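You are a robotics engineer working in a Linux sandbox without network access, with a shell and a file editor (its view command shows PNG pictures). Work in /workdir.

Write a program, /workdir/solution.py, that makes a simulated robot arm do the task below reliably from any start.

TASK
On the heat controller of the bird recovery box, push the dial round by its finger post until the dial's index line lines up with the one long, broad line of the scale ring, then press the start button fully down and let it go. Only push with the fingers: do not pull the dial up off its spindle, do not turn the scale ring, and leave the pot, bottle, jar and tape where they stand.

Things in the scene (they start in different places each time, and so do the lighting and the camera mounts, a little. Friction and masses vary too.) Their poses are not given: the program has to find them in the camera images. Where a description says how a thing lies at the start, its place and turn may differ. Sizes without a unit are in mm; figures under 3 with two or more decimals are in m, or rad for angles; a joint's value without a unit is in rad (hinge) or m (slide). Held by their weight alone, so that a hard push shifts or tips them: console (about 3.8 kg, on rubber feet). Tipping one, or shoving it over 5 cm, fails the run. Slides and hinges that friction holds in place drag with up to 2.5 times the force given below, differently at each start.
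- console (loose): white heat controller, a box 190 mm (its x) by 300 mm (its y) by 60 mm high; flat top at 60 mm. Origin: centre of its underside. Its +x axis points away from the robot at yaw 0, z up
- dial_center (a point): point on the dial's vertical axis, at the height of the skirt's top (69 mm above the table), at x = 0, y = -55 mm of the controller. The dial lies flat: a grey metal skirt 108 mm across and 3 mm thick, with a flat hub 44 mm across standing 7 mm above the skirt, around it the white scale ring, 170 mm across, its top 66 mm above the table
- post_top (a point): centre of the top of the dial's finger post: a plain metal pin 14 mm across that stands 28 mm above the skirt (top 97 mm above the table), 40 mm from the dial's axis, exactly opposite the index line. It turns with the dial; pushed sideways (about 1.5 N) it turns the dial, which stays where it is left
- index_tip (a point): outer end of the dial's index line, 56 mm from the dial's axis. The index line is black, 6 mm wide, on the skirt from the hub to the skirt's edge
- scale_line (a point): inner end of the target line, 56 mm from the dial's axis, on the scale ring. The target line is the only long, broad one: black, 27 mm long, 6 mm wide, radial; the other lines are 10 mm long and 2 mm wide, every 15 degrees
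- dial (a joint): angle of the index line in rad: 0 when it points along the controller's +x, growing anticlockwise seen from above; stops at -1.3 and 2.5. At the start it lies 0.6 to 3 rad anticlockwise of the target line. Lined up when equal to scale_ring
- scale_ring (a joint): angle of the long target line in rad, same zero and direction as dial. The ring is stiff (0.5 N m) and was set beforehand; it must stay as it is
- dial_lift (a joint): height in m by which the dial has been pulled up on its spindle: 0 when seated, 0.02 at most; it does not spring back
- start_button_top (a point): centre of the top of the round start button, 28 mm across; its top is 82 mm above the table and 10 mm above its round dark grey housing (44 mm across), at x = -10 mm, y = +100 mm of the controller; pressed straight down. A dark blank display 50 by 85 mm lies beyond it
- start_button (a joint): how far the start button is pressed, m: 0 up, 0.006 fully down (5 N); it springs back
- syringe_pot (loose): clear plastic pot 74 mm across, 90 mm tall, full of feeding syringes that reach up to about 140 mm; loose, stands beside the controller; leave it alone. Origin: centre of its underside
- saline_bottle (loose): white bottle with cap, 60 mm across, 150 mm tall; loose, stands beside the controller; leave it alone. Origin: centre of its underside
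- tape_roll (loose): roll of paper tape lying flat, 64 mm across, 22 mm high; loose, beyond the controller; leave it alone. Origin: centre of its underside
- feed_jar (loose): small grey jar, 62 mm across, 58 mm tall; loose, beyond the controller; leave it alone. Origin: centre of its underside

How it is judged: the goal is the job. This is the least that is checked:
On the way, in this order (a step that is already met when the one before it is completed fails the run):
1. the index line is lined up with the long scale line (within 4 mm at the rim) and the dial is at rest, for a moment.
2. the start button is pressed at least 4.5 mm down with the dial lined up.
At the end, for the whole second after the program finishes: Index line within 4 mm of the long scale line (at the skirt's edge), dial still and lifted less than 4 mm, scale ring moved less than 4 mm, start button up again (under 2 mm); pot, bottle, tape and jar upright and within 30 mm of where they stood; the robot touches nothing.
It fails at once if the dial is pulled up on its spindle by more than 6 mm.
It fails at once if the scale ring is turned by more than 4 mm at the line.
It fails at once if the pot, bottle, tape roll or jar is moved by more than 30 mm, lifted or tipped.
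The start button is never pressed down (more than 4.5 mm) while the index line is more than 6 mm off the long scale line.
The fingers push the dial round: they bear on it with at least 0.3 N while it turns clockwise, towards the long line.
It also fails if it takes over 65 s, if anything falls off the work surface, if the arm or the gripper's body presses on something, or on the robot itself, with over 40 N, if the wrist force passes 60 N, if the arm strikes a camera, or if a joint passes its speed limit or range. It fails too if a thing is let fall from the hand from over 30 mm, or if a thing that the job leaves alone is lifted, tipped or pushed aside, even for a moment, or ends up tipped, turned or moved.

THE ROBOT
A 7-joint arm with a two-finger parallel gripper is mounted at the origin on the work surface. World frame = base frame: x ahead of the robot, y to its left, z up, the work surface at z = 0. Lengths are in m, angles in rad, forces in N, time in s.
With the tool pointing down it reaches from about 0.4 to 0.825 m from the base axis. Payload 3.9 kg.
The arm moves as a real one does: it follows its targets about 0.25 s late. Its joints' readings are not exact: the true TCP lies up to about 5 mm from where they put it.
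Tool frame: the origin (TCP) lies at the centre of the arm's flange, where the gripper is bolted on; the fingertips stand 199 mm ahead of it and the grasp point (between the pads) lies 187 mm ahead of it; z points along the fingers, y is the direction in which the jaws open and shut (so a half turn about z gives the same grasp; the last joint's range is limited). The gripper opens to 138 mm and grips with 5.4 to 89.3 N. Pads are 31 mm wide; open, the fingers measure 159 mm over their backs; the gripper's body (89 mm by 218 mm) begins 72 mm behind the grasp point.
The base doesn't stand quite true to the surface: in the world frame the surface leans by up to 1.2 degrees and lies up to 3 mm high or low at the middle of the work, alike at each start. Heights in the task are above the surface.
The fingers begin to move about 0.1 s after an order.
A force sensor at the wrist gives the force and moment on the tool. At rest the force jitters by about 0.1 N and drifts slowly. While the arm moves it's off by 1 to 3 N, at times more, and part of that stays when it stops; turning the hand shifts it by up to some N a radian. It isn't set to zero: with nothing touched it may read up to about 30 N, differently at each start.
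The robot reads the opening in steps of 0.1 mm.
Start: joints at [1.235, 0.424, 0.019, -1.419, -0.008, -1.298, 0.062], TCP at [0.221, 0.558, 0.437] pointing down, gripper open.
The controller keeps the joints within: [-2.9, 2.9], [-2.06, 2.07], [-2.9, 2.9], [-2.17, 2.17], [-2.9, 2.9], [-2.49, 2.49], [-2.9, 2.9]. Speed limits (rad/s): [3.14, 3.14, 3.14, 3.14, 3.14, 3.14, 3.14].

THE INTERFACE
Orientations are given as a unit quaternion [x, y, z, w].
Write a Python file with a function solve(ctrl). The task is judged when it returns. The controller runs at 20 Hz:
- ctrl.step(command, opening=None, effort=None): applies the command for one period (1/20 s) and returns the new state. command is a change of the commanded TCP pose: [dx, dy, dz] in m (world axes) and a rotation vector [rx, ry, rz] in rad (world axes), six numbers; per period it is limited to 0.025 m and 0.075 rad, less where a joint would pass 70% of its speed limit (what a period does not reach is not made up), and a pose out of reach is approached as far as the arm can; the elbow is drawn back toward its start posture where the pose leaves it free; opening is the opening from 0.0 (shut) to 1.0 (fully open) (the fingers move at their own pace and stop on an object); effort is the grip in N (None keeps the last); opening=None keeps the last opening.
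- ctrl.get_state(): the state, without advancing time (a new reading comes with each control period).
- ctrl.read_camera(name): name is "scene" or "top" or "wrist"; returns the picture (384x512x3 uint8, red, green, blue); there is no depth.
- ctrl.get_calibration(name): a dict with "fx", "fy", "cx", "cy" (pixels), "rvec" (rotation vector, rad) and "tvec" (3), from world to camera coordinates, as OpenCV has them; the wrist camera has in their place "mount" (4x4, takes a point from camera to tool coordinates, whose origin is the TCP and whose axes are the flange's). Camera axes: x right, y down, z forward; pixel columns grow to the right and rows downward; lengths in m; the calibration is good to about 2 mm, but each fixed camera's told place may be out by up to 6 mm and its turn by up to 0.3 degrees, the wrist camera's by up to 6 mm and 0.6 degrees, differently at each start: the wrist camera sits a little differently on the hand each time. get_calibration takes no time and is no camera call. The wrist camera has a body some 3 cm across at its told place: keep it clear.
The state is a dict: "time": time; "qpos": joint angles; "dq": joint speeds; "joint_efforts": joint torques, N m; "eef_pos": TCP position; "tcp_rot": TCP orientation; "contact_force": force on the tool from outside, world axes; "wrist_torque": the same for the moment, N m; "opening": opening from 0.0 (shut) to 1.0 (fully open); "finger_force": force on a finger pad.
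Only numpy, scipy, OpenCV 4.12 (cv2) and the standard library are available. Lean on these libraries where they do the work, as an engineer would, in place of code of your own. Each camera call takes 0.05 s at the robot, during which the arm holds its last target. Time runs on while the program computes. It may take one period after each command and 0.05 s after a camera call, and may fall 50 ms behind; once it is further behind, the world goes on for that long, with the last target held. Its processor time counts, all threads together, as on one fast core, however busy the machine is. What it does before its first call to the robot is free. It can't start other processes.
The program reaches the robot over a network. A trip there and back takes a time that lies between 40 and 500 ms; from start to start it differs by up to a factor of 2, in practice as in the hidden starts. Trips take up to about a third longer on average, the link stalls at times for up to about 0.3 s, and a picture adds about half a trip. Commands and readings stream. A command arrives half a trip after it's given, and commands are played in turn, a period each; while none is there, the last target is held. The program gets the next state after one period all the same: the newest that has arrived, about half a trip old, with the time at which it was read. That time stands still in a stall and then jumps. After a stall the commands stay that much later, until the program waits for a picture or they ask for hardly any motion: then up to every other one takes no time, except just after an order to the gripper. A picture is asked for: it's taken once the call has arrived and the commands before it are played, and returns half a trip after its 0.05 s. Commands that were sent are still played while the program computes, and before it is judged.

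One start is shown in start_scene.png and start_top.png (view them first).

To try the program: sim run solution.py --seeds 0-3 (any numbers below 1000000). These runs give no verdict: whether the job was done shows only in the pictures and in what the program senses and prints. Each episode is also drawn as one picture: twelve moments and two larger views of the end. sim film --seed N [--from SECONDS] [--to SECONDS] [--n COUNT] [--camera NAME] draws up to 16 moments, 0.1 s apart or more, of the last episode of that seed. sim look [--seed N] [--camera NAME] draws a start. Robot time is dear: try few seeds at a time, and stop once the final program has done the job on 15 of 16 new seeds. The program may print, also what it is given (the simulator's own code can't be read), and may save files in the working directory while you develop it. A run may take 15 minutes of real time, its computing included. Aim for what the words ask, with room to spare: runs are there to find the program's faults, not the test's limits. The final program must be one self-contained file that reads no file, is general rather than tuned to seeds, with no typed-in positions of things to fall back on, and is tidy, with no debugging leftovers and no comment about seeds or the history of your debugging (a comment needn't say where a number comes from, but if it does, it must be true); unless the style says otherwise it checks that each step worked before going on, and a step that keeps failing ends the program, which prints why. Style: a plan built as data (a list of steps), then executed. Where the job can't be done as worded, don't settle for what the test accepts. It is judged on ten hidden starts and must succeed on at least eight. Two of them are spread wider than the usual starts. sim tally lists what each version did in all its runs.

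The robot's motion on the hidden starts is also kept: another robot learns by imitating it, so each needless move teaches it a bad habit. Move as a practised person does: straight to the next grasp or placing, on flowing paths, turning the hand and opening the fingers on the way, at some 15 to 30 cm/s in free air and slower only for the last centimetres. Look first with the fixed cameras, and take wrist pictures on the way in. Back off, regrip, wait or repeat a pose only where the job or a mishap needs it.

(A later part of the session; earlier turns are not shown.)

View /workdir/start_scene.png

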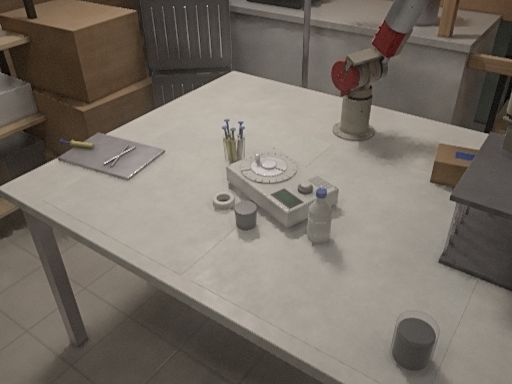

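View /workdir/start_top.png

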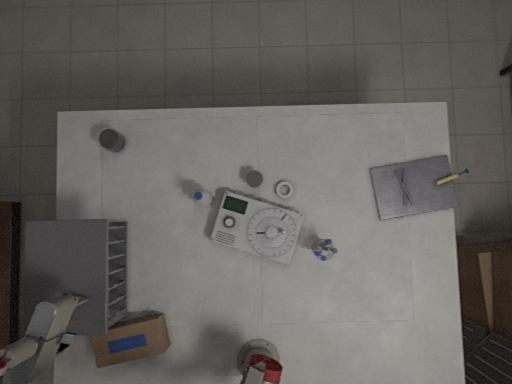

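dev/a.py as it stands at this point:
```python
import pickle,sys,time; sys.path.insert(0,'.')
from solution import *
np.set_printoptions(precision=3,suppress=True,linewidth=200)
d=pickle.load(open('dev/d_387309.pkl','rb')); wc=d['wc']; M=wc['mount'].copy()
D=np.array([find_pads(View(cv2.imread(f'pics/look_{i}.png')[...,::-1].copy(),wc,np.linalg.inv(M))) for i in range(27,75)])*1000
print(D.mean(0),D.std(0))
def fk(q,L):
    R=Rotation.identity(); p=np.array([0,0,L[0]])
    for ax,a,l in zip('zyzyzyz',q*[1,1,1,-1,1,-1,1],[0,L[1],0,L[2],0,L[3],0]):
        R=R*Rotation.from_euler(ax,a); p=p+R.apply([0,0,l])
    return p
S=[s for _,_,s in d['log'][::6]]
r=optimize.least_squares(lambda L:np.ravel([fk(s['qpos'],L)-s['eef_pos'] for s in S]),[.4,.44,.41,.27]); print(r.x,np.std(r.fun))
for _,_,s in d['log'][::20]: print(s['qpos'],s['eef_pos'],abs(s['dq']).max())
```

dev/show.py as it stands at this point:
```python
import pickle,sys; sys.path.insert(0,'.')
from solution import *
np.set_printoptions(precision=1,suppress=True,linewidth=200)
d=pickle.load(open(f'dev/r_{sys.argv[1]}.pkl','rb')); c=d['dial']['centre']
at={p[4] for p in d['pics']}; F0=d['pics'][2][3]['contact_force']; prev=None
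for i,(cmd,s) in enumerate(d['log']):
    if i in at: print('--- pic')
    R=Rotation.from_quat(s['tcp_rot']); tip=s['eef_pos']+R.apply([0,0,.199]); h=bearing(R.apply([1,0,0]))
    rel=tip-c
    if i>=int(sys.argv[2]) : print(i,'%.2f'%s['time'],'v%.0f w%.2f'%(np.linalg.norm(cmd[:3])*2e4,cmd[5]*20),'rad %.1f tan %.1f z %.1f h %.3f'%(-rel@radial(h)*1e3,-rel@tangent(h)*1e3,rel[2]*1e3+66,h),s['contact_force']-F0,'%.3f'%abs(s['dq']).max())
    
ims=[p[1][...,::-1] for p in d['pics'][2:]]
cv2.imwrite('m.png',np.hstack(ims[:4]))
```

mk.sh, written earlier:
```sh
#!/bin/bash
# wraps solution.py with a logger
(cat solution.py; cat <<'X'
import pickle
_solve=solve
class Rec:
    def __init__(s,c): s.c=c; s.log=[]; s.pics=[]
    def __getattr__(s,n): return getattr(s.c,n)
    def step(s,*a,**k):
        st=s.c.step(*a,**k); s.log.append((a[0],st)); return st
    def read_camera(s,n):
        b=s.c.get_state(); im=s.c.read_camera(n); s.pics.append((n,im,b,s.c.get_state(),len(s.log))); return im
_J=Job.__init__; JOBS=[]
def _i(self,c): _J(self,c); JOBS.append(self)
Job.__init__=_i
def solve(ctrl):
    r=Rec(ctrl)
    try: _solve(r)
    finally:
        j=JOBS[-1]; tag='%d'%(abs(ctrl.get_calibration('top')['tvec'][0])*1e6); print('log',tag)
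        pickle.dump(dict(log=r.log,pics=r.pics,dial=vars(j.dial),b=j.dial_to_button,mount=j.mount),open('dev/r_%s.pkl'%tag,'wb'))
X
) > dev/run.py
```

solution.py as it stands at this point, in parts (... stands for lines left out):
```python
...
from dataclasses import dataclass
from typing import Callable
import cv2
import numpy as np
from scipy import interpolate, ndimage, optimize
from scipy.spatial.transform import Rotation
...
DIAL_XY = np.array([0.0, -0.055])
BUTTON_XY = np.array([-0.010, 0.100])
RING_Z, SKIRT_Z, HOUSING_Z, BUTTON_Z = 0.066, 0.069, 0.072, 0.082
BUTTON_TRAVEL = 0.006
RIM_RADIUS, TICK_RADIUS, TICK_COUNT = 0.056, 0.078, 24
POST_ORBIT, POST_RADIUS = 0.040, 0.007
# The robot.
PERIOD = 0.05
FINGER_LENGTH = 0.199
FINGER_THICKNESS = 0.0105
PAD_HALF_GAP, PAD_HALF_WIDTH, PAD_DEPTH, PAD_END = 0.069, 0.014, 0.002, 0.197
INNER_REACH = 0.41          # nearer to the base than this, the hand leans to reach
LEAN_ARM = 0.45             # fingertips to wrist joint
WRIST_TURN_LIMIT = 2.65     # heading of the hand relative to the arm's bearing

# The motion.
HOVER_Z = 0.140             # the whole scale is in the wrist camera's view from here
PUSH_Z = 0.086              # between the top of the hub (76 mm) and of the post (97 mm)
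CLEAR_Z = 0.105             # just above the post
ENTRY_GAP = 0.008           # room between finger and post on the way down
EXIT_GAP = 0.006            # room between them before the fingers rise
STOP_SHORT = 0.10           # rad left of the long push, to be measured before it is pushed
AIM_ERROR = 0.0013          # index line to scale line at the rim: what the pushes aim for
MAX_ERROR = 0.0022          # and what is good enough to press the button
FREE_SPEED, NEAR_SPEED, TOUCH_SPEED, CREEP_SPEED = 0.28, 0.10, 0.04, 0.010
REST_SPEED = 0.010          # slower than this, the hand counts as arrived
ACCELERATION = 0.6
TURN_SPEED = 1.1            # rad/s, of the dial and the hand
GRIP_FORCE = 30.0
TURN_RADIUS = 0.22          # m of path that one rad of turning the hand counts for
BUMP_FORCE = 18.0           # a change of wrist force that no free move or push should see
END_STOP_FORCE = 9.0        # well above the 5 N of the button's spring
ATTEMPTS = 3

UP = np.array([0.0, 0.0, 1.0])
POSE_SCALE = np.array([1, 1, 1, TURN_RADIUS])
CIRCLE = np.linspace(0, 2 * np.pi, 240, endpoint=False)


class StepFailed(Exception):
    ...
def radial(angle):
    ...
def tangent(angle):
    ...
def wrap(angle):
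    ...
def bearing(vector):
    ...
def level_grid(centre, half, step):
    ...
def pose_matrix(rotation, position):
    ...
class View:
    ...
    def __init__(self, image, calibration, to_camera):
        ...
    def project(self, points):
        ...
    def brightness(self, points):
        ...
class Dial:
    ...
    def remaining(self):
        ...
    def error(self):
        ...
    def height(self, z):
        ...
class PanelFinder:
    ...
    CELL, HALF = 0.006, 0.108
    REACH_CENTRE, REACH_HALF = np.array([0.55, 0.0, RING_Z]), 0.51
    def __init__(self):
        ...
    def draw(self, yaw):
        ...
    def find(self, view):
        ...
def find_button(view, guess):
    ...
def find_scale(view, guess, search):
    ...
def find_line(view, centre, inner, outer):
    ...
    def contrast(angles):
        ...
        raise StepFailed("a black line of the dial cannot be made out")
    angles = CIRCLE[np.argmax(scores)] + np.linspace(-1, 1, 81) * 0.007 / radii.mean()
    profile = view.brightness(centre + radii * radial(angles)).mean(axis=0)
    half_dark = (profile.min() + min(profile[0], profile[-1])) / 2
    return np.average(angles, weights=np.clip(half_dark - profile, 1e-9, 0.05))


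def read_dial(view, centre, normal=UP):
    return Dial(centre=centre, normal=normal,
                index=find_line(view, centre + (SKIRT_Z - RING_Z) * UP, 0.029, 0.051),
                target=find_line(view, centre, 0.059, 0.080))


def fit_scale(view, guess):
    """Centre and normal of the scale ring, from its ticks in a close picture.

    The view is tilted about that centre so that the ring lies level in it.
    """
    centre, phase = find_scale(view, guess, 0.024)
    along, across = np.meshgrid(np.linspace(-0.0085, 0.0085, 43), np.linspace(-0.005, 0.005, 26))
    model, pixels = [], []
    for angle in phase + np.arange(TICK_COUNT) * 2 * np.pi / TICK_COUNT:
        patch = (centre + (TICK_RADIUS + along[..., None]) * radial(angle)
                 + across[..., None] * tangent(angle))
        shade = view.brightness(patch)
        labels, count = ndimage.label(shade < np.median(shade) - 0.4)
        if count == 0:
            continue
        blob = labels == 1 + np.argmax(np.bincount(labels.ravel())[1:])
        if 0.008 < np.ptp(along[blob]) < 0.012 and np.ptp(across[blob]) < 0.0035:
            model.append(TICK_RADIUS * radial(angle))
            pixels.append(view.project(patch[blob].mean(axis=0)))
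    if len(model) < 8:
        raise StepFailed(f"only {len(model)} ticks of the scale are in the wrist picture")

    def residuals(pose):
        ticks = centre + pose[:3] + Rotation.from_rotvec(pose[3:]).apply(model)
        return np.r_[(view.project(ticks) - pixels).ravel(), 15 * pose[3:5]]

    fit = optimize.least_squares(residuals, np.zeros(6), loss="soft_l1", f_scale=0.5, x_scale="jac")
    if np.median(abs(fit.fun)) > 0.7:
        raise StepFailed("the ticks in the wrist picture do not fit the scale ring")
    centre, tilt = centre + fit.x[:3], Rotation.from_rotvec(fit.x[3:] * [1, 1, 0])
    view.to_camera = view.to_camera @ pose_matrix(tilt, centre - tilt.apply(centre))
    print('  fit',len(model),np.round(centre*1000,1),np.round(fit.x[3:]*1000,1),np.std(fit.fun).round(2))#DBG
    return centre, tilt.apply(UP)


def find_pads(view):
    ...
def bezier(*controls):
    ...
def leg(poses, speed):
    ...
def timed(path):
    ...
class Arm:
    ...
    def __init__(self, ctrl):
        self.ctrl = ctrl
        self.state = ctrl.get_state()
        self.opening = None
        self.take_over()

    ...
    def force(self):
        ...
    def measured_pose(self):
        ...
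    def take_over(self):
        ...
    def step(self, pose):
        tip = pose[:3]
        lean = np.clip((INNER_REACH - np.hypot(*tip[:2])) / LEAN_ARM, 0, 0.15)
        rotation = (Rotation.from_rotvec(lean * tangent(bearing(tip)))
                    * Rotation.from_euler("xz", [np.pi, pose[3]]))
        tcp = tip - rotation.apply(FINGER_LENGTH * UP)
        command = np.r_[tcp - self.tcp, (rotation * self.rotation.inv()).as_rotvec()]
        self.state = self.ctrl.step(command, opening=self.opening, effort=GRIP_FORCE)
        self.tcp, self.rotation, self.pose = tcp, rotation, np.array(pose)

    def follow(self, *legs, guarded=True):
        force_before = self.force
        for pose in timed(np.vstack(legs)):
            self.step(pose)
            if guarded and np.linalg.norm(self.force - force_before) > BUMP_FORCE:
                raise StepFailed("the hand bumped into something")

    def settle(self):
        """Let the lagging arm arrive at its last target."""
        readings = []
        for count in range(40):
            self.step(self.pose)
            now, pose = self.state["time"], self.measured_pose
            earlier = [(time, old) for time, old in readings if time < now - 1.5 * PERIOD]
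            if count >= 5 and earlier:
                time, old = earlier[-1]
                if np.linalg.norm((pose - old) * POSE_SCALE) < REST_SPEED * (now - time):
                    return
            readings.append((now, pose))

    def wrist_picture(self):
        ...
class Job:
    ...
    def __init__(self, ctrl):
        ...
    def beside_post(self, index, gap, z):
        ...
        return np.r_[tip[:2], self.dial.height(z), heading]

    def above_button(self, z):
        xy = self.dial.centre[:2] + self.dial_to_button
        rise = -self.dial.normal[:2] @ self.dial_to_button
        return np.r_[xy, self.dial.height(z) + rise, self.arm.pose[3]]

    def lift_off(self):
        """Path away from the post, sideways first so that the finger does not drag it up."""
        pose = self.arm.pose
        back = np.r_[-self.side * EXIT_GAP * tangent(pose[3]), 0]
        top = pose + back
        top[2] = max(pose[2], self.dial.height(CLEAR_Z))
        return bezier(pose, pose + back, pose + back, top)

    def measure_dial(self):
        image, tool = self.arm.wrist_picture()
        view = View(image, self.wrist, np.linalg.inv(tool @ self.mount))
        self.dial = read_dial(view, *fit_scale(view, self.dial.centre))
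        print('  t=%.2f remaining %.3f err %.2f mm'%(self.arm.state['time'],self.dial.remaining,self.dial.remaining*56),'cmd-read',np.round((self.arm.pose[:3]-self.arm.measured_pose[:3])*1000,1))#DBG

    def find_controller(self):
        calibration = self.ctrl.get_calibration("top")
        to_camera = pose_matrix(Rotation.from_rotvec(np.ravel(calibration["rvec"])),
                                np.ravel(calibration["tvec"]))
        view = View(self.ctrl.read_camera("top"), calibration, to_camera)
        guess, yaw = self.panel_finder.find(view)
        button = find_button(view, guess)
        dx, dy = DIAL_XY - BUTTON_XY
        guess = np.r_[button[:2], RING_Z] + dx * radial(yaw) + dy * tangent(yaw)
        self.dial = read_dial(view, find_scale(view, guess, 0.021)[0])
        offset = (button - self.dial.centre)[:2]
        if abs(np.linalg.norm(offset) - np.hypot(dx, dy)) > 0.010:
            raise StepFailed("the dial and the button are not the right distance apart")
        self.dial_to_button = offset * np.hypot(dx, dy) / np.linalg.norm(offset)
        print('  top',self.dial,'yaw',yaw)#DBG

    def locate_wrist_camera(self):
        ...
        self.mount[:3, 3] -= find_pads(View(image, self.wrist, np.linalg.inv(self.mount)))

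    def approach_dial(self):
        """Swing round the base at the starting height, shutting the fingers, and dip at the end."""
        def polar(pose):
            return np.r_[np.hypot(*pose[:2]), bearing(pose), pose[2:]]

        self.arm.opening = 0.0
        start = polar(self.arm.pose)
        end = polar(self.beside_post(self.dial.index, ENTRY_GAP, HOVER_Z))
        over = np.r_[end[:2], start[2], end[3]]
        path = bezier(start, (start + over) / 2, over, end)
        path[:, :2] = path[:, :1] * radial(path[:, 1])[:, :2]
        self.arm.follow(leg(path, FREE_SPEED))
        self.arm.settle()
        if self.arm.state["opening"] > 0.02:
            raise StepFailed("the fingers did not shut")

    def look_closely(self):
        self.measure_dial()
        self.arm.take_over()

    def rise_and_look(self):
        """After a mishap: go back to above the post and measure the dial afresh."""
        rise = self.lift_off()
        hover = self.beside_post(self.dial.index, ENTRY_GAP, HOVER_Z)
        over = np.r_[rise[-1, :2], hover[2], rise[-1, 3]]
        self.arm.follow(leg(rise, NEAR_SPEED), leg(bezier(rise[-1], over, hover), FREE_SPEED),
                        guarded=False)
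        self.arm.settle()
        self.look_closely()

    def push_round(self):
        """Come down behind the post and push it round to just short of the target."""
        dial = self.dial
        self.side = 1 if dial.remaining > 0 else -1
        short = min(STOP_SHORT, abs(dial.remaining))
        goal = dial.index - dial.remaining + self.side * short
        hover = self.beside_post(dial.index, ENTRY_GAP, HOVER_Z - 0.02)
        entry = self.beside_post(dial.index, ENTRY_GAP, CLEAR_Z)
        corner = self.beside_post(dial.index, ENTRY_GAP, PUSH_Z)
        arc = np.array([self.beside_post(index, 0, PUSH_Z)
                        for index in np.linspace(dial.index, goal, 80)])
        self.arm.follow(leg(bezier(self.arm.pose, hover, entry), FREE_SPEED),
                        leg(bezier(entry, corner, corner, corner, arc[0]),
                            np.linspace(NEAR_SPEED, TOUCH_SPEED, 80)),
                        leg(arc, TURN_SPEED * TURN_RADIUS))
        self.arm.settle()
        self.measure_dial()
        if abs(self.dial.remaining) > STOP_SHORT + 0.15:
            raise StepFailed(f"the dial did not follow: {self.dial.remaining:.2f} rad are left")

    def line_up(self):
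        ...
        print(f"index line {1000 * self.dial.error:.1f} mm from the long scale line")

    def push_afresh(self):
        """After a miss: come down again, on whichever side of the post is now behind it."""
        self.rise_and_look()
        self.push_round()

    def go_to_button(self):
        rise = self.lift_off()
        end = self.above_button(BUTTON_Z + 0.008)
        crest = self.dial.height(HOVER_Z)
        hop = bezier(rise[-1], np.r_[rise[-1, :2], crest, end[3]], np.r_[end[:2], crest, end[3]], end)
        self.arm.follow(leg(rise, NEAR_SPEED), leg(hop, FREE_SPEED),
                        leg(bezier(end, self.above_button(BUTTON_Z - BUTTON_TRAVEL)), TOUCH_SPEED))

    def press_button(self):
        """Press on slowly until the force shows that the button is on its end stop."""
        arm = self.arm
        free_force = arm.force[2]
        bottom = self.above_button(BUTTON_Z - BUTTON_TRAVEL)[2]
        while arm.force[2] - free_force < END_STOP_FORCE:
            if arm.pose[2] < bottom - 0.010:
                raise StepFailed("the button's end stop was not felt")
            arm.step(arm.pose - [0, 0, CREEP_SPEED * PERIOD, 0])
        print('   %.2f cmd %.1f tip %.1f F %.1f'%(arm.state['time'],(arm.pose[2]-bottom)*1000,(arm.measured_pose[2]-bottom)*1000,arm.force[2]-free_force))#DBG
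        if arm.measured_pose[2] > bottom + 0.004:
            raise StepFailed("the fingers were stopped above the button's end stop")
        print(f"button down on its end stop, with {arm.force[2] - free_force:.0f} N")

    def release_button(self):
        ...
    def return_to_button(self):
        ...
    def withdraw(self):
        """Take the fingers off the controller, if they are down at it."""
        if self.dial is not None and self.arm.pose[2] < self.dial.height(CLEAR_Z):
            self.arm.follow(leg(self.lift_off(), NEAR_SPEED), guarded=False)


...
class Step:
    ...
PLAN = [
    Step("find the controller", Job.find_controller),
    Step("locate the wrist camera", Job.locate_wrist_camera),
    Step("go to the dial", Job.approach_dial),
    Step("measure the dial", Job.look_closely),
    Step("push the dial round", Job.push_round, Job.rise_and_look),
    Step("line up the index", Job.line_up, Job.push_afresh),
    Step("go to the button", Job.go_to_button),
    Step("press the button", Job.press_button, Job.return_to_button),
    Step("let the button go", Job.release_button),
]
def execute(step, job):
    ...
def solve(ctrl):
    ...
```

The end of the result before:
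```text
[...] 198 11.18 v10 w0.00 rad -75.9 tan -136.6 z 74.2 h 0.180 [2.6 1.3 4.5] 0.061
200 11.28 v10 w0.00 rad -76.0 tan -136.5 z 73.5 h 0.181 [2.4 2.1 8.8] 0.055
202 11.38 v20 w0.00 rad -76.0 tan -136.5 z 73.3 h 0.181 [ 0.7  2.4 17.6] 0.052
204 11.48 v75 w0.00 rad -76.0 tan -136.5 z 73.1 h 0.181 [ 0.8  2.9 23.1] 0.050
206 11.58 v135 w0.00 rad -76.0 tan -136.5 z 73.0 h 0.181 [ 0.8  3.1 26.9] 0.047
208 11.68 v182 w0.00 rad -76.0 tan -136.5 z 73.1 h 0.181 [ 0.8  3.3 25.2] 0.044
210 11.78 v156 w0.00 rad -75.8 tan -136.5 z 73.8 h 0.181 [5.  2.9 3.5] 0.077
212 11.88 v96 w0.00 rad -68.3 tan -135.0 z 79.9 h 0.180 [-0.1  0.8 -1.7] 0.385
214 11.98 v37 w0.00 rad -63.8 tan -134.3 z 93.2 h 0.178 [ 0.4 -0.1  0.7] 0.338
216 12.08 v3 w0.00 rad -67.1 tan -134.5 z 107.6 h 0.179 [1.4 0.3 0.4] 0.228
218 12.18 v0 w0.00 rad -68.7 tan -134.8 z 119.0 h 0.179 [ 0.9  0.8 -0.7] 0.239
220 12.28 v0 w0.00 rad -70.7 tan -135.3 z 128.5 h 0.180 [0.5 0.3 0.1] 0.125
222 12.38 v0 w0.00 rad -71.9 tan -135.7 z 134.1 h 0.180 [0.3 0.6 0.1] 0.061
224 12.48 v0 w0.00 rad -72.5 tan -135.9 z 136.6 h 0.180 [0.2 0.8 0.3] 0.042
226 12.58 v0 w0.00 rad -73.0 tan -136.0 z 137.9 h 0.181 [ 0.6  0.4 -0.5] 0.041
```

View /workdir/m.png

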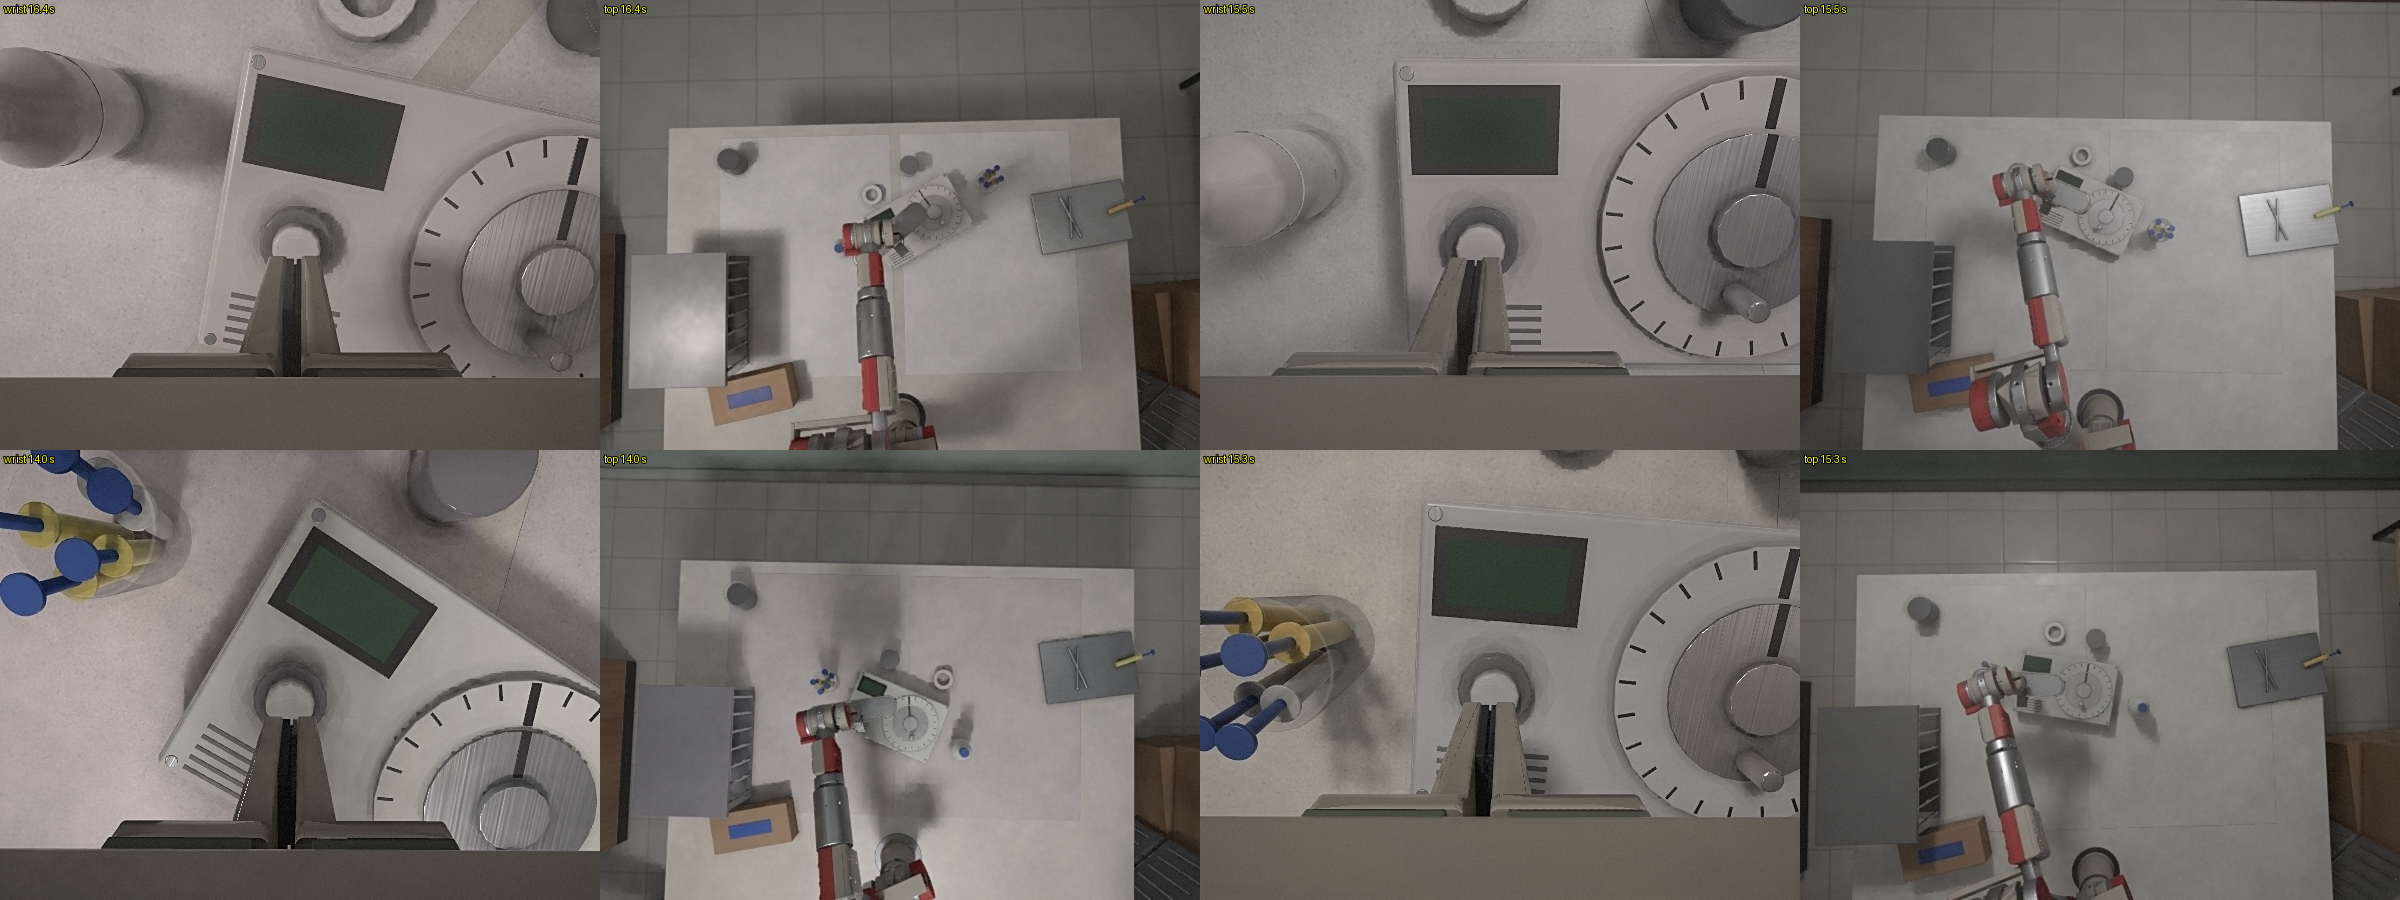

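```bash
cd /workdir; python3 - <<'E'
s=open('solution.py').read()
def rep(a,b,n=1):
    global s
    assert s.count(a)==n,(a,s.count(a)); s=s.replace(a,b)
def between(a,b,new):
    global s
    i=s.index(a); j=s.index(b,i); s=s[:i]+new+s[j:]
rep("EXIT_GAP = 0.006","EXIT_GAP = 0.012")
rep("CLEAR_Z = 0.105 ","CLEAR_Z = 0.110 ")
rep("REST_SPEED = 0.010          # slower than this, the hand counts as arrived\n","")
rep("ATTEMPTS = 3","PRESS_LEAD = 0.003          # a target this far below the fingertips already presses enough\nATTEMPTS = 3")
rep('''    def settle(self):
        """Let the lagging arm arrive at its last target."""''','''    def settle(self, speed=0.012):
        """Let the lagging arm arrive at its last target: until it is slower than speed."""''')
rep("< REST_SPEED * (now","< speed * (now")
rep('''        self.state = self.ctrl.step(command, opening=self.opening, effort=GRIP_FORCE)
''','''        self.state = self.ctrl.step(command, **self.gripper_order)
        self.gripper_order = {}
''')
rep("self.opening = None","self.gripper_order = {}     # sent along with the next command")
rep("self.arm.opening = 0.0",'self.arm.gripper_order = {"opening": 0.0, "effort": GRIP_FORCE}')
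between("def read_dial","def fit_scale",'''def find_index(view, centre):
    return find_line(view, centre + (SKIRT_Z - RING_Z) * UP, 0.029, 0.051)


def find_target(view, centre):
    return find_line(view, centre, 0.059, 0.080)


''')
rep('"""Centre and normal of the scale ring, from its ticks in a close picture.','"""Centre and normal of the scale ring and the heading of one tick, from a close picture.')
rep("return centre, tilt.apply(UP)","return centre, tilt.apply(UP), phase + fit.x[5]")
rep("        self.dial = read_dial(view, find_scale(view, guess, 0.021)[0])\n        offset = (button - self.dial.centre)[:2]\n",
"        centre, _ = find_scale(view, guess, 0.021)\n        self.dial = Dial(centre, find_index(view, centre), find_target(view, centre), UP)\n        offset = (button - centre)[:2]\n")
between("    def measure_dial","        print('  t=",'''    def measure_dial(self, target_in_view):
        """Measure with the wrist camera; the ticks fix the target's heading exactly."""
        image, tool = self.arm.wrist_picture()
        view = View(image, self.wrist, np.linalg.inv(tool @ self.mount))
        centre, normal, tick = fit_scale(view, self.dial.centre)
        target = find_target(view, centre) if target_in_view else self.dial.target
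        print('  snap %.4f'%(wrap((tick - target) * TICK_COUNT) / TICK_COUNT))#DBG
        target += wrap((tick - target) * TICK_COUNT) / TICK_COUNT
        self.dial = Dial(centre, find_index(view, centre), target, normal)
''')
rep('''    def look_closely(self):
        self.measure_dial()
''','''    def look_closely(self):
        """Measure from above the post, where the fingers may hide the long scale line."""
        self.measure_dial(target_in_view=False)
''')
rep('''        self.arm.settle()
        self.measure_dial()
''','''        self.check_push()
''')
rep('''            arm.settle()
            self.measure_dial()
''','''            self.check_push()
''')
rep("    def find_controller(self):",'''    def check_push(self):
        self.arm.settle(speed=0.005)
        self.measure_dial(target_in_view=True)

    def find_controller(self):''')
between("    def lift_off","    def measure_dial",'''    def lift_off(self):
        """Legs away from the post, sideways first so that the finger does not drag it up."""
        pose = self.arm.pose
        back = np.r_[-self.side * EXIT_GAP * tangent(pose[3]), 0]
        top = pose + back
        top[2] = max(pose[2], self.dial.height(CLEAR_Z))
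        return np.vstack([leg(bezier(pose, pose + 0.6 * back), TOUCH_SPEED),
                          leg(bezier(pose + 0.6 * back, pose + back, pose + back, top), NEAR_SPEED)])

''')
rep('"""Legs away from','"""Path away from')
between("    def rise_and_look","    def push_round",'''    def rise_and_look(self):
        """After a mishap: go back to above the post and measure the dial afresh."""
        rise = self.lift_off()
        self.side = self.dial.direction
        top, hover = rise[-1, :4], self.beside_post(self.dial.index, ENTRY_GAP, HOVER_Z)
        over = np.r_[top[:2], hover[2], top[3]]
        self.arm.follow(rise, leg(bezier(top, over, hover), FREE_SPEED), guarded=False)
        self.arm.settle()
        self.look_closely()

''')
rep("self.side = 1 if dial.remaining > 0 else -1","self.side = dial.direction")
rep('''    @property
    def error''','''    @property
    def direction(self):
        return 1 if self.remaining > 0 else -1

    @property
    def error''')
between("    def go_to_button","    def press_button",'''    def go_to_button(self):
        """Hop over the post and come straight down on to the button."""
        rise = self.lift_off()
        top, end = rise[-1, :4], self.above_button(BUTTON_Z + 0.008)
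        crest = self.dial.height(HOVER_Z)
        hop = bezier(top, np.r_[top[:2], crest, top[3]], np.r_[end[:2], crest, end[3]], end)
        down = bezier(end, self.above_button(BUTTON_Z - BUTTON_TRAVEL))
        self.arm.follow(rise, leg(hop, FREE_SPEED), leg(down, TOUCH_SPEED))

''')
rep("            arm.step(arm.pose - [0, 0, CREEP_SPEED * PERIOD, 0])\n","""            leading = arm.measured_pose[2] - arm.pose[2] > PRESS_LEAD
            speed = CREEP_SPEED / 4 if leading else CREEP_SPEED
            arm.step(arm.pose - [0, 0, speed * PERIOD, 0])
""")
rep("leg(self.lift_off(), NEAR_SPEED)","self.lift_off()")
open('solution.py','w').write(s)
E
dev/mk.sh; sim run dev/run.py --seeds 11,13,14
sed 's/goal = dial.index - dial.remaining + self.side \* short/goal = dial.index - dial.remaining + self.side * (short if self.side<0 else -0.13)/; s/^WRIST_TURN_LIMIT = 2.65/WRIST_TURN_LIMIT = 1.7/' dev/run.py > dev/over.py; sim run dev/over.py --seeds 22
```

```text
seed 11: ran (17.83 s, 0.23 s of it while the program computed)
  peaks (forces smoothed over 0.04 s; joint_speed as a share of its limit): {'wrist_N': 18.01, 'joint_speed': 0.35}
  printed:
      top Dial(centre=array([ 0.5136338 , -0.12207256,  0.066     ]), index=np.float64(1.718279759807579), target=np.float64(5.303259444912638), normal=array([0., 0., 1.])) yaw -0.3490658503988659
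      pads [-4.7  3.   1.1] 0.94
      fit 22 [ 522.8 -118.6   69.9] [-5.5  5.9 -6.6] 0.16
      snap -0.0010
      t=5.48 remaining 2.718 err 152.18 mm cmd-read [-7.   1.2 -0.1]
      fit 19 [ 522.4 -117.3   69.4] [-8.6 24.3  0.8] 0.14
      snap -0.0013
      t=10.14 remaining 0.092 err 5.18 mm cmd-read [-0.4 -0.9 -0.6]
      fit 19 [ 522.3 -117.4   69.6] [-10.6  24.5   7. ] 0.09
      snap 0.0000
      t=11.31 remaining 0.036 err 2.03 mm cmd-read [ 0.4  0.  -0.4]
      fit 20 [ 522.3 -117.4   69.5] [-10.9  24.6   9. ] 1.65
      snap 0.0012
      t=12.11 remaining -0.006 err -0.34 mm cmd-read [ 0.4 -0.  -0.4]
    index line 0.3 mm from the long scale line
       14.89 cmd -2.5 tip 0.8 F 9.9
    button down on its end stop, with 10 N
    done
    log 12661
seed 13: ran (18.02 s, 0.2 s of it while the program computed)
  peaks (forces smoothed over 0.04 s; joint_speed as a share of its limit): {'wrist_N': 18.19, 'joint_speed': 0.39}
  printed:
      top Dial(centre=array([0.59891339, 0.08243001, 0.066     ]), index=np.float64(1.9507338312718114), target=np.float64(5.397803992391821), normal=array([0., 0., 1.])) yaw -0.06981317007977318
      pads [ 0.   4.3 -3.2] 0.86
      fit 21 [594.7  82.8  67.3] [-1.  14.   7.8] 0.14
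      snap 0.0042
      t=4.66 remaining 2.840 err 159.06 mm cmd-read [-6.7 -0.7 -0.6]
      fit 18 [595.2  83.6  67.3] [-14.9  13.5  -3.6] 0.13
      snap -0.0006
      t=9.84 remaining 0.078 err 4.36 mm cmd-read [-1.6  1.2 -0.7]
      fit 17 [595.1  83.6  67.3] [-13.7  15.   -1.2] 0.17
      snap -0.0010
      t=10.77 remaining 0.077 err 4.33 mm cmd-read [0.3 2.  0.1]
      fit 17 [595.1  83.5  67.3] [-13.3  14.3   7.3] 0.11
      snap -0.0013
      t=12.12 remaining -0.023 err -1.31 mm cmd-read [-0.5  1.4 -0.1]
    index line 1.3 mm from the long scale line
       15.08 cmd -3.4 tip 0.1 F 9.9
    button down on its end stop, with 10 N
    done
    log 6225
seed 14: ran (15.73 s, 0.22 s of it while the program computed)
  peaks (forces smoothed over 0.04 s; joint_speed as a share of its limit): {'wrist_N': 22.5, 'joint_speed': 0.34}
  printed:
      top Dial(centre=array([ 0.49584757, -0.16641216,  0.066     ]), index=np.float64(2.1040991074501365), target=np.float64(0.46190590928292946), normal=array([0., 0., 1.])) yaw 0.4886921905584123
      pads [-2.9  2.1 -1.3] 0.82
      fit 21 [ 499.4 -167.6   71.8] [-10.2  19.3   2. ] 0.14
      snap -0.0065
      t=5.42 remaining 1.652 err 92.53 mm cmd-read [-6.9  0.2 -0.6]
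      fit 17 [ 500.  -167.1   71.4] [-3.  18.  -0.2] 0.12
      snap -0.0009
      t=9.05 remaining 0.092 err 5.13 mm cmd-read [0.8 0.3 0. ]
      fit 17 [ 500.  -167.2   71.6] [-1.2 18.2  4.5] 0.11
      snap -0.0022
      t=10.07 remaining 0.008 err 0.43 mm cmd-read [ 0.7  0.8 -0. ]
    index line 0.4 mm from the long scale line
       12.96 cmd -5.6 tip -2.2 F 9.5
    button down on its end stop, with 10 N
    done
    log 23201
seed 11 drawn, picture: /workdir/pics/film_12_11.png
seed 13 drawn, picture: /workdir/pics/film_12_13.png
seed 14 drawn, picture: /workdir/pics/film_12_14.png
3 run
seed 22: ran (20.61 s, 0.2 s of it while the program computed)
  peaks (forces smoothed over 0.04 s; joint_speed as a share of its limit): {'wrist_N': 10.6, 'joint_speed': 0.33}
  printed:
      top Dial(centre=array([ 0.53316005, -0.04848215,  0.066     ]), index=np.float64(2.3846783780266376), target=np.float64(0.04664803419632898), normal=array([0., 0., 1.])) yaw 0.3490658503988659
      pads [-2.3  2.1  1.3] 0.82
      fit 21 [535.2 -43.8  69.2] [-5.4 15.9 -4.9] 0.13
      snap 0.0109
      t=5.01 remaining 2.344 err 131.25 mm cmd-read [-7.1  1.3 -0.4]
      fit 16 [536.2 -42.2  69.1] [-6.3 11.7 -1.6] 0.11
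      snap 0.0016
      t=9.07 remaining -0.104 err -5.81 mm cmd-read [ 0.8  0.1 -0.2]
    line up the index: the index line is 5.8 mm off
      fit 18 [536.7 -42.2  69.3] [-8.7 12.5 -1. ] 0.12
      snap -0.0018
      t=10.82 remaining -0.102 err -5.72 mm cmd-read [ 0.1  0.9 -0.6]
      fit 19 [536.4 -42.4  69.1] [-8.7 11.4 -5.8] 0.29
      snap 0.0003
      t=12.35 remaining -0.105 err -5.89 mm cmd-read [ 0.1 -1.   0.7]
      fit 18 [536.4 -42.5  69.5] [-7.2 11.2  1.7] 0.12
      snap -0.0001
      t=13.29 remaining -0.103 err -5.76 mm cmd-read [ 0.3 -3.2  1.6]
      fit 15 [536.5 -42.5  69.2] [-9.1 11.8  3.1] 0.11
      snap 0.0004
      t=14.32 remaining 0.050 err 2.83 mm cmd-read [ 0.3 -0.7  0.3]
    line up the index: the index line is 2.8 mm off
      fit 19 [536.2 -42.4  69.4] [-3.8  9.4 -4.2] 0.9
      snap 0.0011
      t=16.18 remaining 0.056 err 3.16 mm cmd-read [ 0.2 -0.2  0.3]
      fit 17 [536.2 -42.6  69.3] [-7.8 10.1 -3.1] 0.34
      snap 0.0003
      t=18.38 remaining -0.120 err -6.75 mm cmd-read [-0.2  0.3  0.3]
    line up the index: the index line is 6.7 mm off
    giving up: could not line up the index
    log 14118
seed 22 drawn, picture: /workdir/pics/film_13_22.png
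1 run
```

```bash
cd /workdir; python3 dev/show.py 6225 135 | head -130 | awk 'NR%2==1 || /pic/' ; echo; python3 dev/show.py 14118 155| head -130 | awk 'NR%2==1 || /pic/'
```

```text
--- pic
--- pic
135 7.42 v47 w-1.08 rad 40.9 tan 24.7 z 82.5 h 0.455 [ 0.8 -2.2  2.7] 0.991
137 7.53 v47 w-1.08 rad 40.5 tan 25.5 z 82.6 h 0.344 [ 1.1 -2.3  3.5] 1.013
139 7.62 v47 w-1.08 rad 40.3 tan 25.7 z 82.7 h 0.247 [-0.3 -3.   1.7] 1.017
141 7.72 v47 w-1.08 rad 40.1 tan 25.4 z 83.1 h 0.132 [ 1.  -1.4 -0.7] 1.065
143 7.83 v47 w-1.08 rad 40.1 tan 24.9 z 83.9 h 0.023 [ 0.9 -0.9 -1.7] 1.089
145 7.92 v47 w-1.07 rad 40.0 tan 24.7 z 85.1 h -0.076 [ 1.1 -2.3 -1.1] 1.066
147 8.02 v40 w-0.92 rad 39.3 tan 24.5 z 86.1 h -0.179 [-0.5 -2.6 -1. ] 0.915
149 8.12 v29 w-0.66 rad 39.4 tan 24.6 z 85.8 h -0.292 [-1.  -1.3  0.4] 1.080
151 8.22 v17 w-0.38 rad 39.5 tan 25.3 z 85.4 h -0.392 [ 0.3 -1.1  2. ] 1.100
153 8.32 v6 w-0.13 rad 39.8 tan 27.0 z 84.3 h -0.507 [ 0.5 -0.8  2. ] 0.952
155 8.42 v1 w-0.02 rad 39.8 tan 27.1 z 84.1 h -0.600 [ 0.1 -0.6  3.1] 0.872
157 8.52 v0 w0.00 rad 40.3 tan 26.1 z 83.9 h -0.677 [-0.6 -0.9  2.5] 0.672
159 8.62 v0 w0.00 rad 40.1 tan 26.2 z 84.0 h -0.734 [-0.3 -0.3  1.8] 0.442
161 8.72 v0 w0.00 rad 39.4 tan 27.4 z 83.7 h -0.765 [-0.6 -1.2  2.5] 0.282
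163 8.82 v0 w0.00 rad 39.7 tan 26.6 z 82.7 h -0.778 [-1.5 -0.9  2.4] 0.173
165 8.93 v0 w0.00 rad 40.3 tan 24.5 z 81.7 h -0.783 [-1.4 -0.2  1.5] 0.139
167 9.02 v0 w0.00 rad 40.5 tan 23.0 z 82.0 h -0.784 [-1.  -0.1 -0.7] 0.141
169 9.12 v0 w0.00 rad 39.8 tan 21.2 z 83.2 h -0.783 [-1.2 -0.7 -0.6] 0.128
171 9.21 v0 w0.00 rad 38.9 tan 19.8 z 84.6 h -0.778 [-1.1 -0.4 -1.2] 0.123
173 9.32 v0 w0.00 rad 38.0 tan 18.3 z 86.0 h -0.778 [-1.3 -0.7 -1.3] 0.119
175 9.42 v0 w0.00 rad 37.3 tan 17.2 z 87.1 h -0.780 [-1.1  0.  -1.3] 0.116
177 9.53 v0 w0.00 rad 36.9 tan 16.5 z 87.7 h -0.781 [-0.3 -0.3 -0.6] 0.110
--- pic
180 9.95 v6 w-0.00 rad 38.1 tan 18.7 z 86.4 h -0.784 [1.5 0.8 0.6] 0.056
182 10.05 v10 w0.00 rad 38.2 tan 19.0 z 86.2 h -0.784 [1.3 0.8 0.5] 0.048
184 10.15 v10 w0.00 rad 38.4 tan 19.1 z 86.1 h -0.784 [1.5 0.8 0.5] 0.067
186 10.25 v5 w0.00 rad 38.4 tan 18.6 z 86.0 h -0.784 [1.5 1.  0.6] 0.078
188 10.35 v0 w0.00 rad 38.5 tan 18.0 z 86.0 h -0.784 [1.1 0.9 0.5] 0.086
190 10.46 v0 w0.00 rad 38.5 tan 17.3 z 85.9 h -0.784 [1.1 0.9 0.5] 0.087
192 10.55 v0 w0.00 rad 38.5 tan 16.9 z 86.0 h -0.784 [0.5 0.5 0.2] 0.085
--- pic
195 10.87 v6 w-0.00 rad 38.5 tan 16.9 z 85.9 h -0.784 [0.6 0.1 0.4] 0.041
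197 10.88 v10 w0.00 rad 38.5 tan 16.9 z 85.9 h -0.784 [0.6 0.2 0.3] 0.038
199 11.07 v10 w0.00 rad 38.5 tan 16.8 z 85.9 h -0.784 [ 0.2 -0.1  0.6] 0.039
201 11.16 v4 w0.00 rad 38.5 tan 16.7 z 85.9 h -0.784 [-0.3 -0.5  0.8] 0.044
203 11.25 v0 w0.00 rad 38.6 tan 16.3 z 85.9 h -0.784 [-0.2 -0.4  1.4] 0.058
205 11.37 v0 w0.00 rad 38.7 tan 15.6 z 85.8 h -0.784 [-0.  -0.5  2. ] 0.067
207 11.46 v0 w0.00 rad 38.8 tan 14.9 z 85.7 h -0.784 [-0.3 -0.2  2.1] 0.065
209 11.57 v0 w0.00 rad 38.8 tan 14.2 z 85.7 h -0.784 [-0.8 -0.4  1.5] 0.065
211 11.62 v0 w0.00 rad 38.8 tan 13.9 z 85.7 h -0.784 [-0.7 -0.3  1.1] 0.065
213 11.76 v0 w0.00 rad 38.8 tan 13.2 z 85.9 h -0.784 [-1.  -0.  -0.1] 0.060
215 11.87 v0 w0.00 rad 38.7 tan 12.7 z 86.0 h -0.784 [-0.6  0.1 -0.3] 0.057
--- pic
218 12.22 v18 w0.00 rad 38.3 tan 12.8 z 86.1 h -0.784 [ 0.3  0.3 -0.2] 0.033
220 12.33 v39 w0.00 rad 38.3 tan 12.8 z 86.2 h -0.784 [ 0.5  0.5 -0.2] 0.026
222 12.43 v58 w0.00 rad 38.1 tan 13.0 z 86.2 h -0.784 [1.2 0.9 0.1] 0.031
224 12.53 v94 w0.00 rad 38.1 tan 14.8 z 86.3 h -0.784 [1.8 0.9 0.5] 0.069
226 12.62 v100 w0.00 rad 38.4 tan 18.6 z 86.5 h -0.785 [ 1.4  0.7 -0.2] 0.076
228 12.73 v115 w0.00 rad 37.7 tan 21.5 z 90.1 h -0.786 [ 1.4  1.  -0.5] 0.106
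230 12.82 v171 w0.00 rad 38.4 tan 24.0 z 95.8 h -0.784 [1.9 1.5 0.4] 0.170
232 12.93 v231 w0.00 rad 40.8 tan 27.8 z 102.4 h -0.785 [-0.4 -0.1  0.4] 0.238
234 13.03 v274 w0.00 rad 41.5 tan 23.0 z 111.7 h -0.787 [ 0.6 -1.6  1.1] 0.237
236 13.12 v280 w0.00 rad 46.0 tan 10.4 z 120.4 h -0.788 [ 1.9 -0.7  0.1] 0.289
238 13.23 v265 w-0.00 rad 54.4 tan -10.8 z 130.0 h -0.786 [1.5 0.1 2.2] 0.365
240 13.32 v212 w-0.00 rad 64.2 tan -30.3 z 131.9 h -0.785 [0.6 0.7 1.4] 0.390
242 13.43 v152 w0.00 rad 76.2 tan -55.5 z 130.3 h -0.784 [0.9 0.  0.3] 0.368
244 13.51 v92 w0.00 rad 84.6 tan -72.1 z 126.4 h -0.783 [ 0.1 -0.2  0.8] 0.324
246 13.51 v48 w0.00 rad 84.6 tan -72.1 z 126.4 h -0.783 [ 0.1 -0.2  0.8] 0.324
248 13.72 v40 w0.00 rad 104.6 tan -106.9 z 105.4 h -0.775 [2.2 3.3 0.6] 0.192
250 13.82 v40 w0.00 rad 104.3 tan -108.1 z 98.3 h -0.780 [ 1.5  0.4 -0.1] 0.098
252 13.93 v27 w0.00 rad 104.5 tan -110.0 z 94.2 h -0.782 [0.8 0.8 0.9] 0.071
254 14.03 v4 w0.00 rad 105.3 tan -111.6 z 90.1 h -0.782 [1.3 0.4 0.3] 0.053
256 14.12 v2 w0.00 rad 105.7 tan -113.1 z 86.9 h -0.782 [0.5 0.3 0.6] 0.087
258 14.22 v2 w0.00 rad 104.4 tan -115.7 z 84.0 h -0.782 [1.5 0.6 0.8] 0.122

--- pic
--- pic
155 8.70 v0 w0.00 rad 42.4 tan 18.8 z 85.6 h -0.072 [-1.4 -2.9 -2.5] 0.089
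--- pic
158 9.18 v18 w0.00 rad 41.5 tan 18.7 z 86.2 h -0.070 [-2.7 -1.7 -0.7] 0.044
160 9.28 v39 w0.00 rad 41.4 tan 18.8 z 86.2 h -0.071 [-2.5 -2.  -0.3] 0.036
162 9.38 v56 w0.00 rad 40.8 tan 18.9 z 86.3 h -0.071 [-1.5 -1.6 -0. ] 0.049
164 9.47 v93 w0.00 rad 40.6 tan 19.1 z 86.1 h -0.076 [-1.5 -1.3  0.9] 0.087
166 9.58 v100 w0.00 rad 39.1 tan 20.9 z 86.4 h -0.075 [ 0.   0.4 -0.1] 0.086
168 9.68 v116 w0.00 rad 39.6 tan 24.5 z 88.2 h -0.073 [ 0.3  1.  -0.8] 0.102
170 9.78 v168 w0.05 rad 43.2 tan 29.0 z 92.7 h -0.074 [-0.1 -1.  -0.8] 0.207
172 9.88 v193 w0.09 rad 45.7 tan 29.6 z 100.9 h -0.074 [-1.3  0.6  0.3] 0.196
174 9.97 v146 w0.08 rad 42.8 tan 28.7 z 111.6 h -0.074 [ 0.3 -0.8 -0.2] 0.229
176 10.08 v86 w0.04 rad 41.2 tan 20.4 z 124.6 h -0.070 [1.6 0.2 0.2] 0.246
178 10.18 v28 w0.01 rad 40.8 tan 7.7 z 131.6 h -0.063 [0.8 1.3 1.2] 0.264
180 10.27 v1 w0.00 rad 40.6 tan -4.9 z 135.7 h -0.055 [0.8 1.  0.1] 0.227
182 10.38 v0 w0.00 rad 40.3 tan -18.5 z 138.0 h -0.043 [-0.2  0.1 -0.6] 0.169
184 10.47 v0 w0.00 rad 40.3 tan -26.4 z 138.9 h -0.038 [ 0.1  2.2 -0.2] 0.092
186 10.57 v0 w0.00 rad 40.6 tan -25.4 z 139.6 h -0.041 [-0.5  0.1 -0.1] 0.054
--- pic
189 10.93 v20 w0.00 rad 39.8 tan -24.8 z 140.7 h -0.045 [-0.3  0.2 -0.1] 0.022
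191 11.02 v75 w0.00 rad 39.5 tan -24.6 z 140.8 h -0.046 [-0.6  0.5 -0.3] 0.021
193 11.11 v127 w0.01 rad 38.5 tan -24.6 z 140.9 h -0.046 [-0.2  0.9  0.3] 0.033
195 11.22 v116 w0.00 rad 36.3 tan -24.9 z 139.9 h -0.045 [0.4 0.4 0.5] 0.133
197 11.32 v94 w-0.00 rad 37.3 tan -25.3 z 135.0 h -0.045 [-1.3  0.8  1.4] 0.208
199 11.42 v83 w-0.00 rad 38.0 tan -25.7 z 125.4 h -0.044 [0.2 0.8 0.6] 0.235
201 11.52 v57 w0.00 rad 38.5 tan -25.7 z 114.1 h -0.043 [-0.   0.6 -1.2] 0.237
203 11.62 v35 w0.00 rad 39.0 tan -26.1 z 102.7 h -0.042 [-0.7  0.6 -0.4] 0.214
205 11.72 v1 w0.02 rad 39.3 tan -25.8 z 94.9 h -0.042 [ 0.   0.5 -1. ] 0.151
207 11.82 v0 w0.00 rad 39.5 tan -23.5 z 89.6 h -0.041 [ 0.6  0.5 -0. ] 0.080
209 11.93 v0 w0.00 rad 39.5 tan -20.5 z 87.4 h -0.043 [-0.7  0.6  0.3] 0.090
211 12.02 v0 w0.00 rad 39.6 tan -19.0 z 86.5 h -0.044 [-1.1 -0.   0.1] 0.038
213 12.12 v0 w0.00 rad 39.6 tan -19.2 z 86.0 h -0.044 [-0.7  0.1  0.2] 0.025
--- pic
216 12.46 v6 w0.00 rad 39.8 tan -18.9 z 85.1 h -0.040 [-0.7  0.2  0.1] 0.012
218 12.55 v10 w0.00 rad 39.8 tan -18.8 z 85.0 h -0.040 [-0.7  0.2  0.1] 0.009
220 12.65 v10 w0.00 rad 39.8 tan -18.7 z 84.9 h -0.040 [-0.5  0.2  0.2] 0.017
222 12.76 v5 w0.00 rad 39.9 tan -18.1 z 84.7 h -0.040 [-0.6  0.4 -0. ] 0.025
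224 12.85 v0 w0.00 rad 39.9 tan -17.9 z 84.6 h -0.041 [-0.8  1.3  0.8] 0.019
226 12.95 v0 w0.00 rad 39.9 tan -18.1 z 84.4 h -0.039 [-0.5  0.9  0.4] 0.019
228 13.04 v0 w0.00 rad 39.9 tan -18.1 z 84.3 h -0.038 [-0.4  1.   0.3] 0.018
--- pic
231 13.40 v6 w0.00 rad 39.9 tan -17.9 z 84.8 h -0.036 [-0.4  2.4 -1.3] 0.023
233 13.49 v10 w0.00 rad 39.8 tan -17.7 z 84.9 h -0.037 [-0.2  3.2 -2.2] 0.018
235 13.59 v10 w0.00 rad 39.9 tan -17.4 z 85.0 h -0.039 [-0.2  3.9 -2.5] 0.022
237 13.70 v10 w0.00 rad 40.0 tan -16.1 z 85.1 h -0.040 [-0.5  4.2 -2.5] 0.029
239 13.78 v5 w0.00 rad 40.1 tan -14.9 z 85.2 h -0.041 [-0.8  4.6 -2.7] 0.032
241 13.88 v0 w0.00 rad 40.2 tan -13.6 z 85.3 h -0.042 [-1.1  4.5 -2.4] 0.033
243 13.99 v0 w0.00 rad 40.2 tan -12.4 z 85.4 h -0.042 [-1.2  4.  -1.9] 0.027
245 14.09 v0 w0.00 rad 40.2 tan -11.7 z 85.5 h -0.042 [-1.6  3.8 -2.3] 0.017
--- pic
248 14.38 v18 w0.00 rad 39.9 tan -11.0 z 85.7 h -0.048 [-2.5  3.2 -1.8] 0.032
250 14.53 v39 w0.00 rad 39.7 tan -11.1 z 85.8 h -0.044 [-2.6  3.3 -1.2] 0.010
252 14.62 v56 w-0.00 rad 39.4 tan -11.2 z 85.9 h -0.043 [-1.9  2.9 -0.5] 0.024
254 14.72 v93 w0.00 rad 39.4 tan -11.3 z 85.8 h -0.042 [-2.   2.2 -0.6] 0.050
256 14.82 v100 w0.00 rad 38.7 tan -11.9 z 86.0 h -0.043 [-0.2  0.4  0.1] 0.074
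258 14.92 v116 w0.02 rad 38.6 tan -13.2 z 87.0 h -0.048 [-0.6  0.2 -1.1] 0.078
260 15.03 v159 w0.26 rad 42.2 tan -14.2 z 90.7 h -0.050 [-0.3 -0.2 -1.2] 0.188
262 15.12 v178 w0.46 rad 44.0 tan -18.6 z 98.0 h -0.046 [-0.5  0.6 -1. ] 0.186
264 15.22 v140 w0.38 rad 41.6 tan -21.4 z 108.2 h -0.038 [ 0.3  0.4 -0.7] 0.264
266 15.33 v89 w0.25 rad 38.8 tan -22.7 z 121.3 h -0.005 [-0.5  3.7  0.2] 0.420
268 15.43 v38 w0.10 rad 37.7 tan -11.9 z 129.2 h 0.020 [-0.4 -1.6  1.5] 0.532
270 15.53 v4 w0.01 rad 37.8 tan -0.3 z 134.4 h 0.050 [-1.   0.9  0.4] 0.516
272 15.62 v0 w0.00 rad 38.6 tan 10.5 z 136.9 h 0.071 [-0.6  0.3  0.8] 0.399
274 15.72 v0 w0.00 rad 40.5 tan 21.4 z 138.5 h 0.084 [-0.8 -1.2  0.3] 0.239
276 15.82 v0 w0.00 rad 39.9 tan 21.6 z 138.9 h 0.099 [ 0.   1.5 -0.8] 0.076
```

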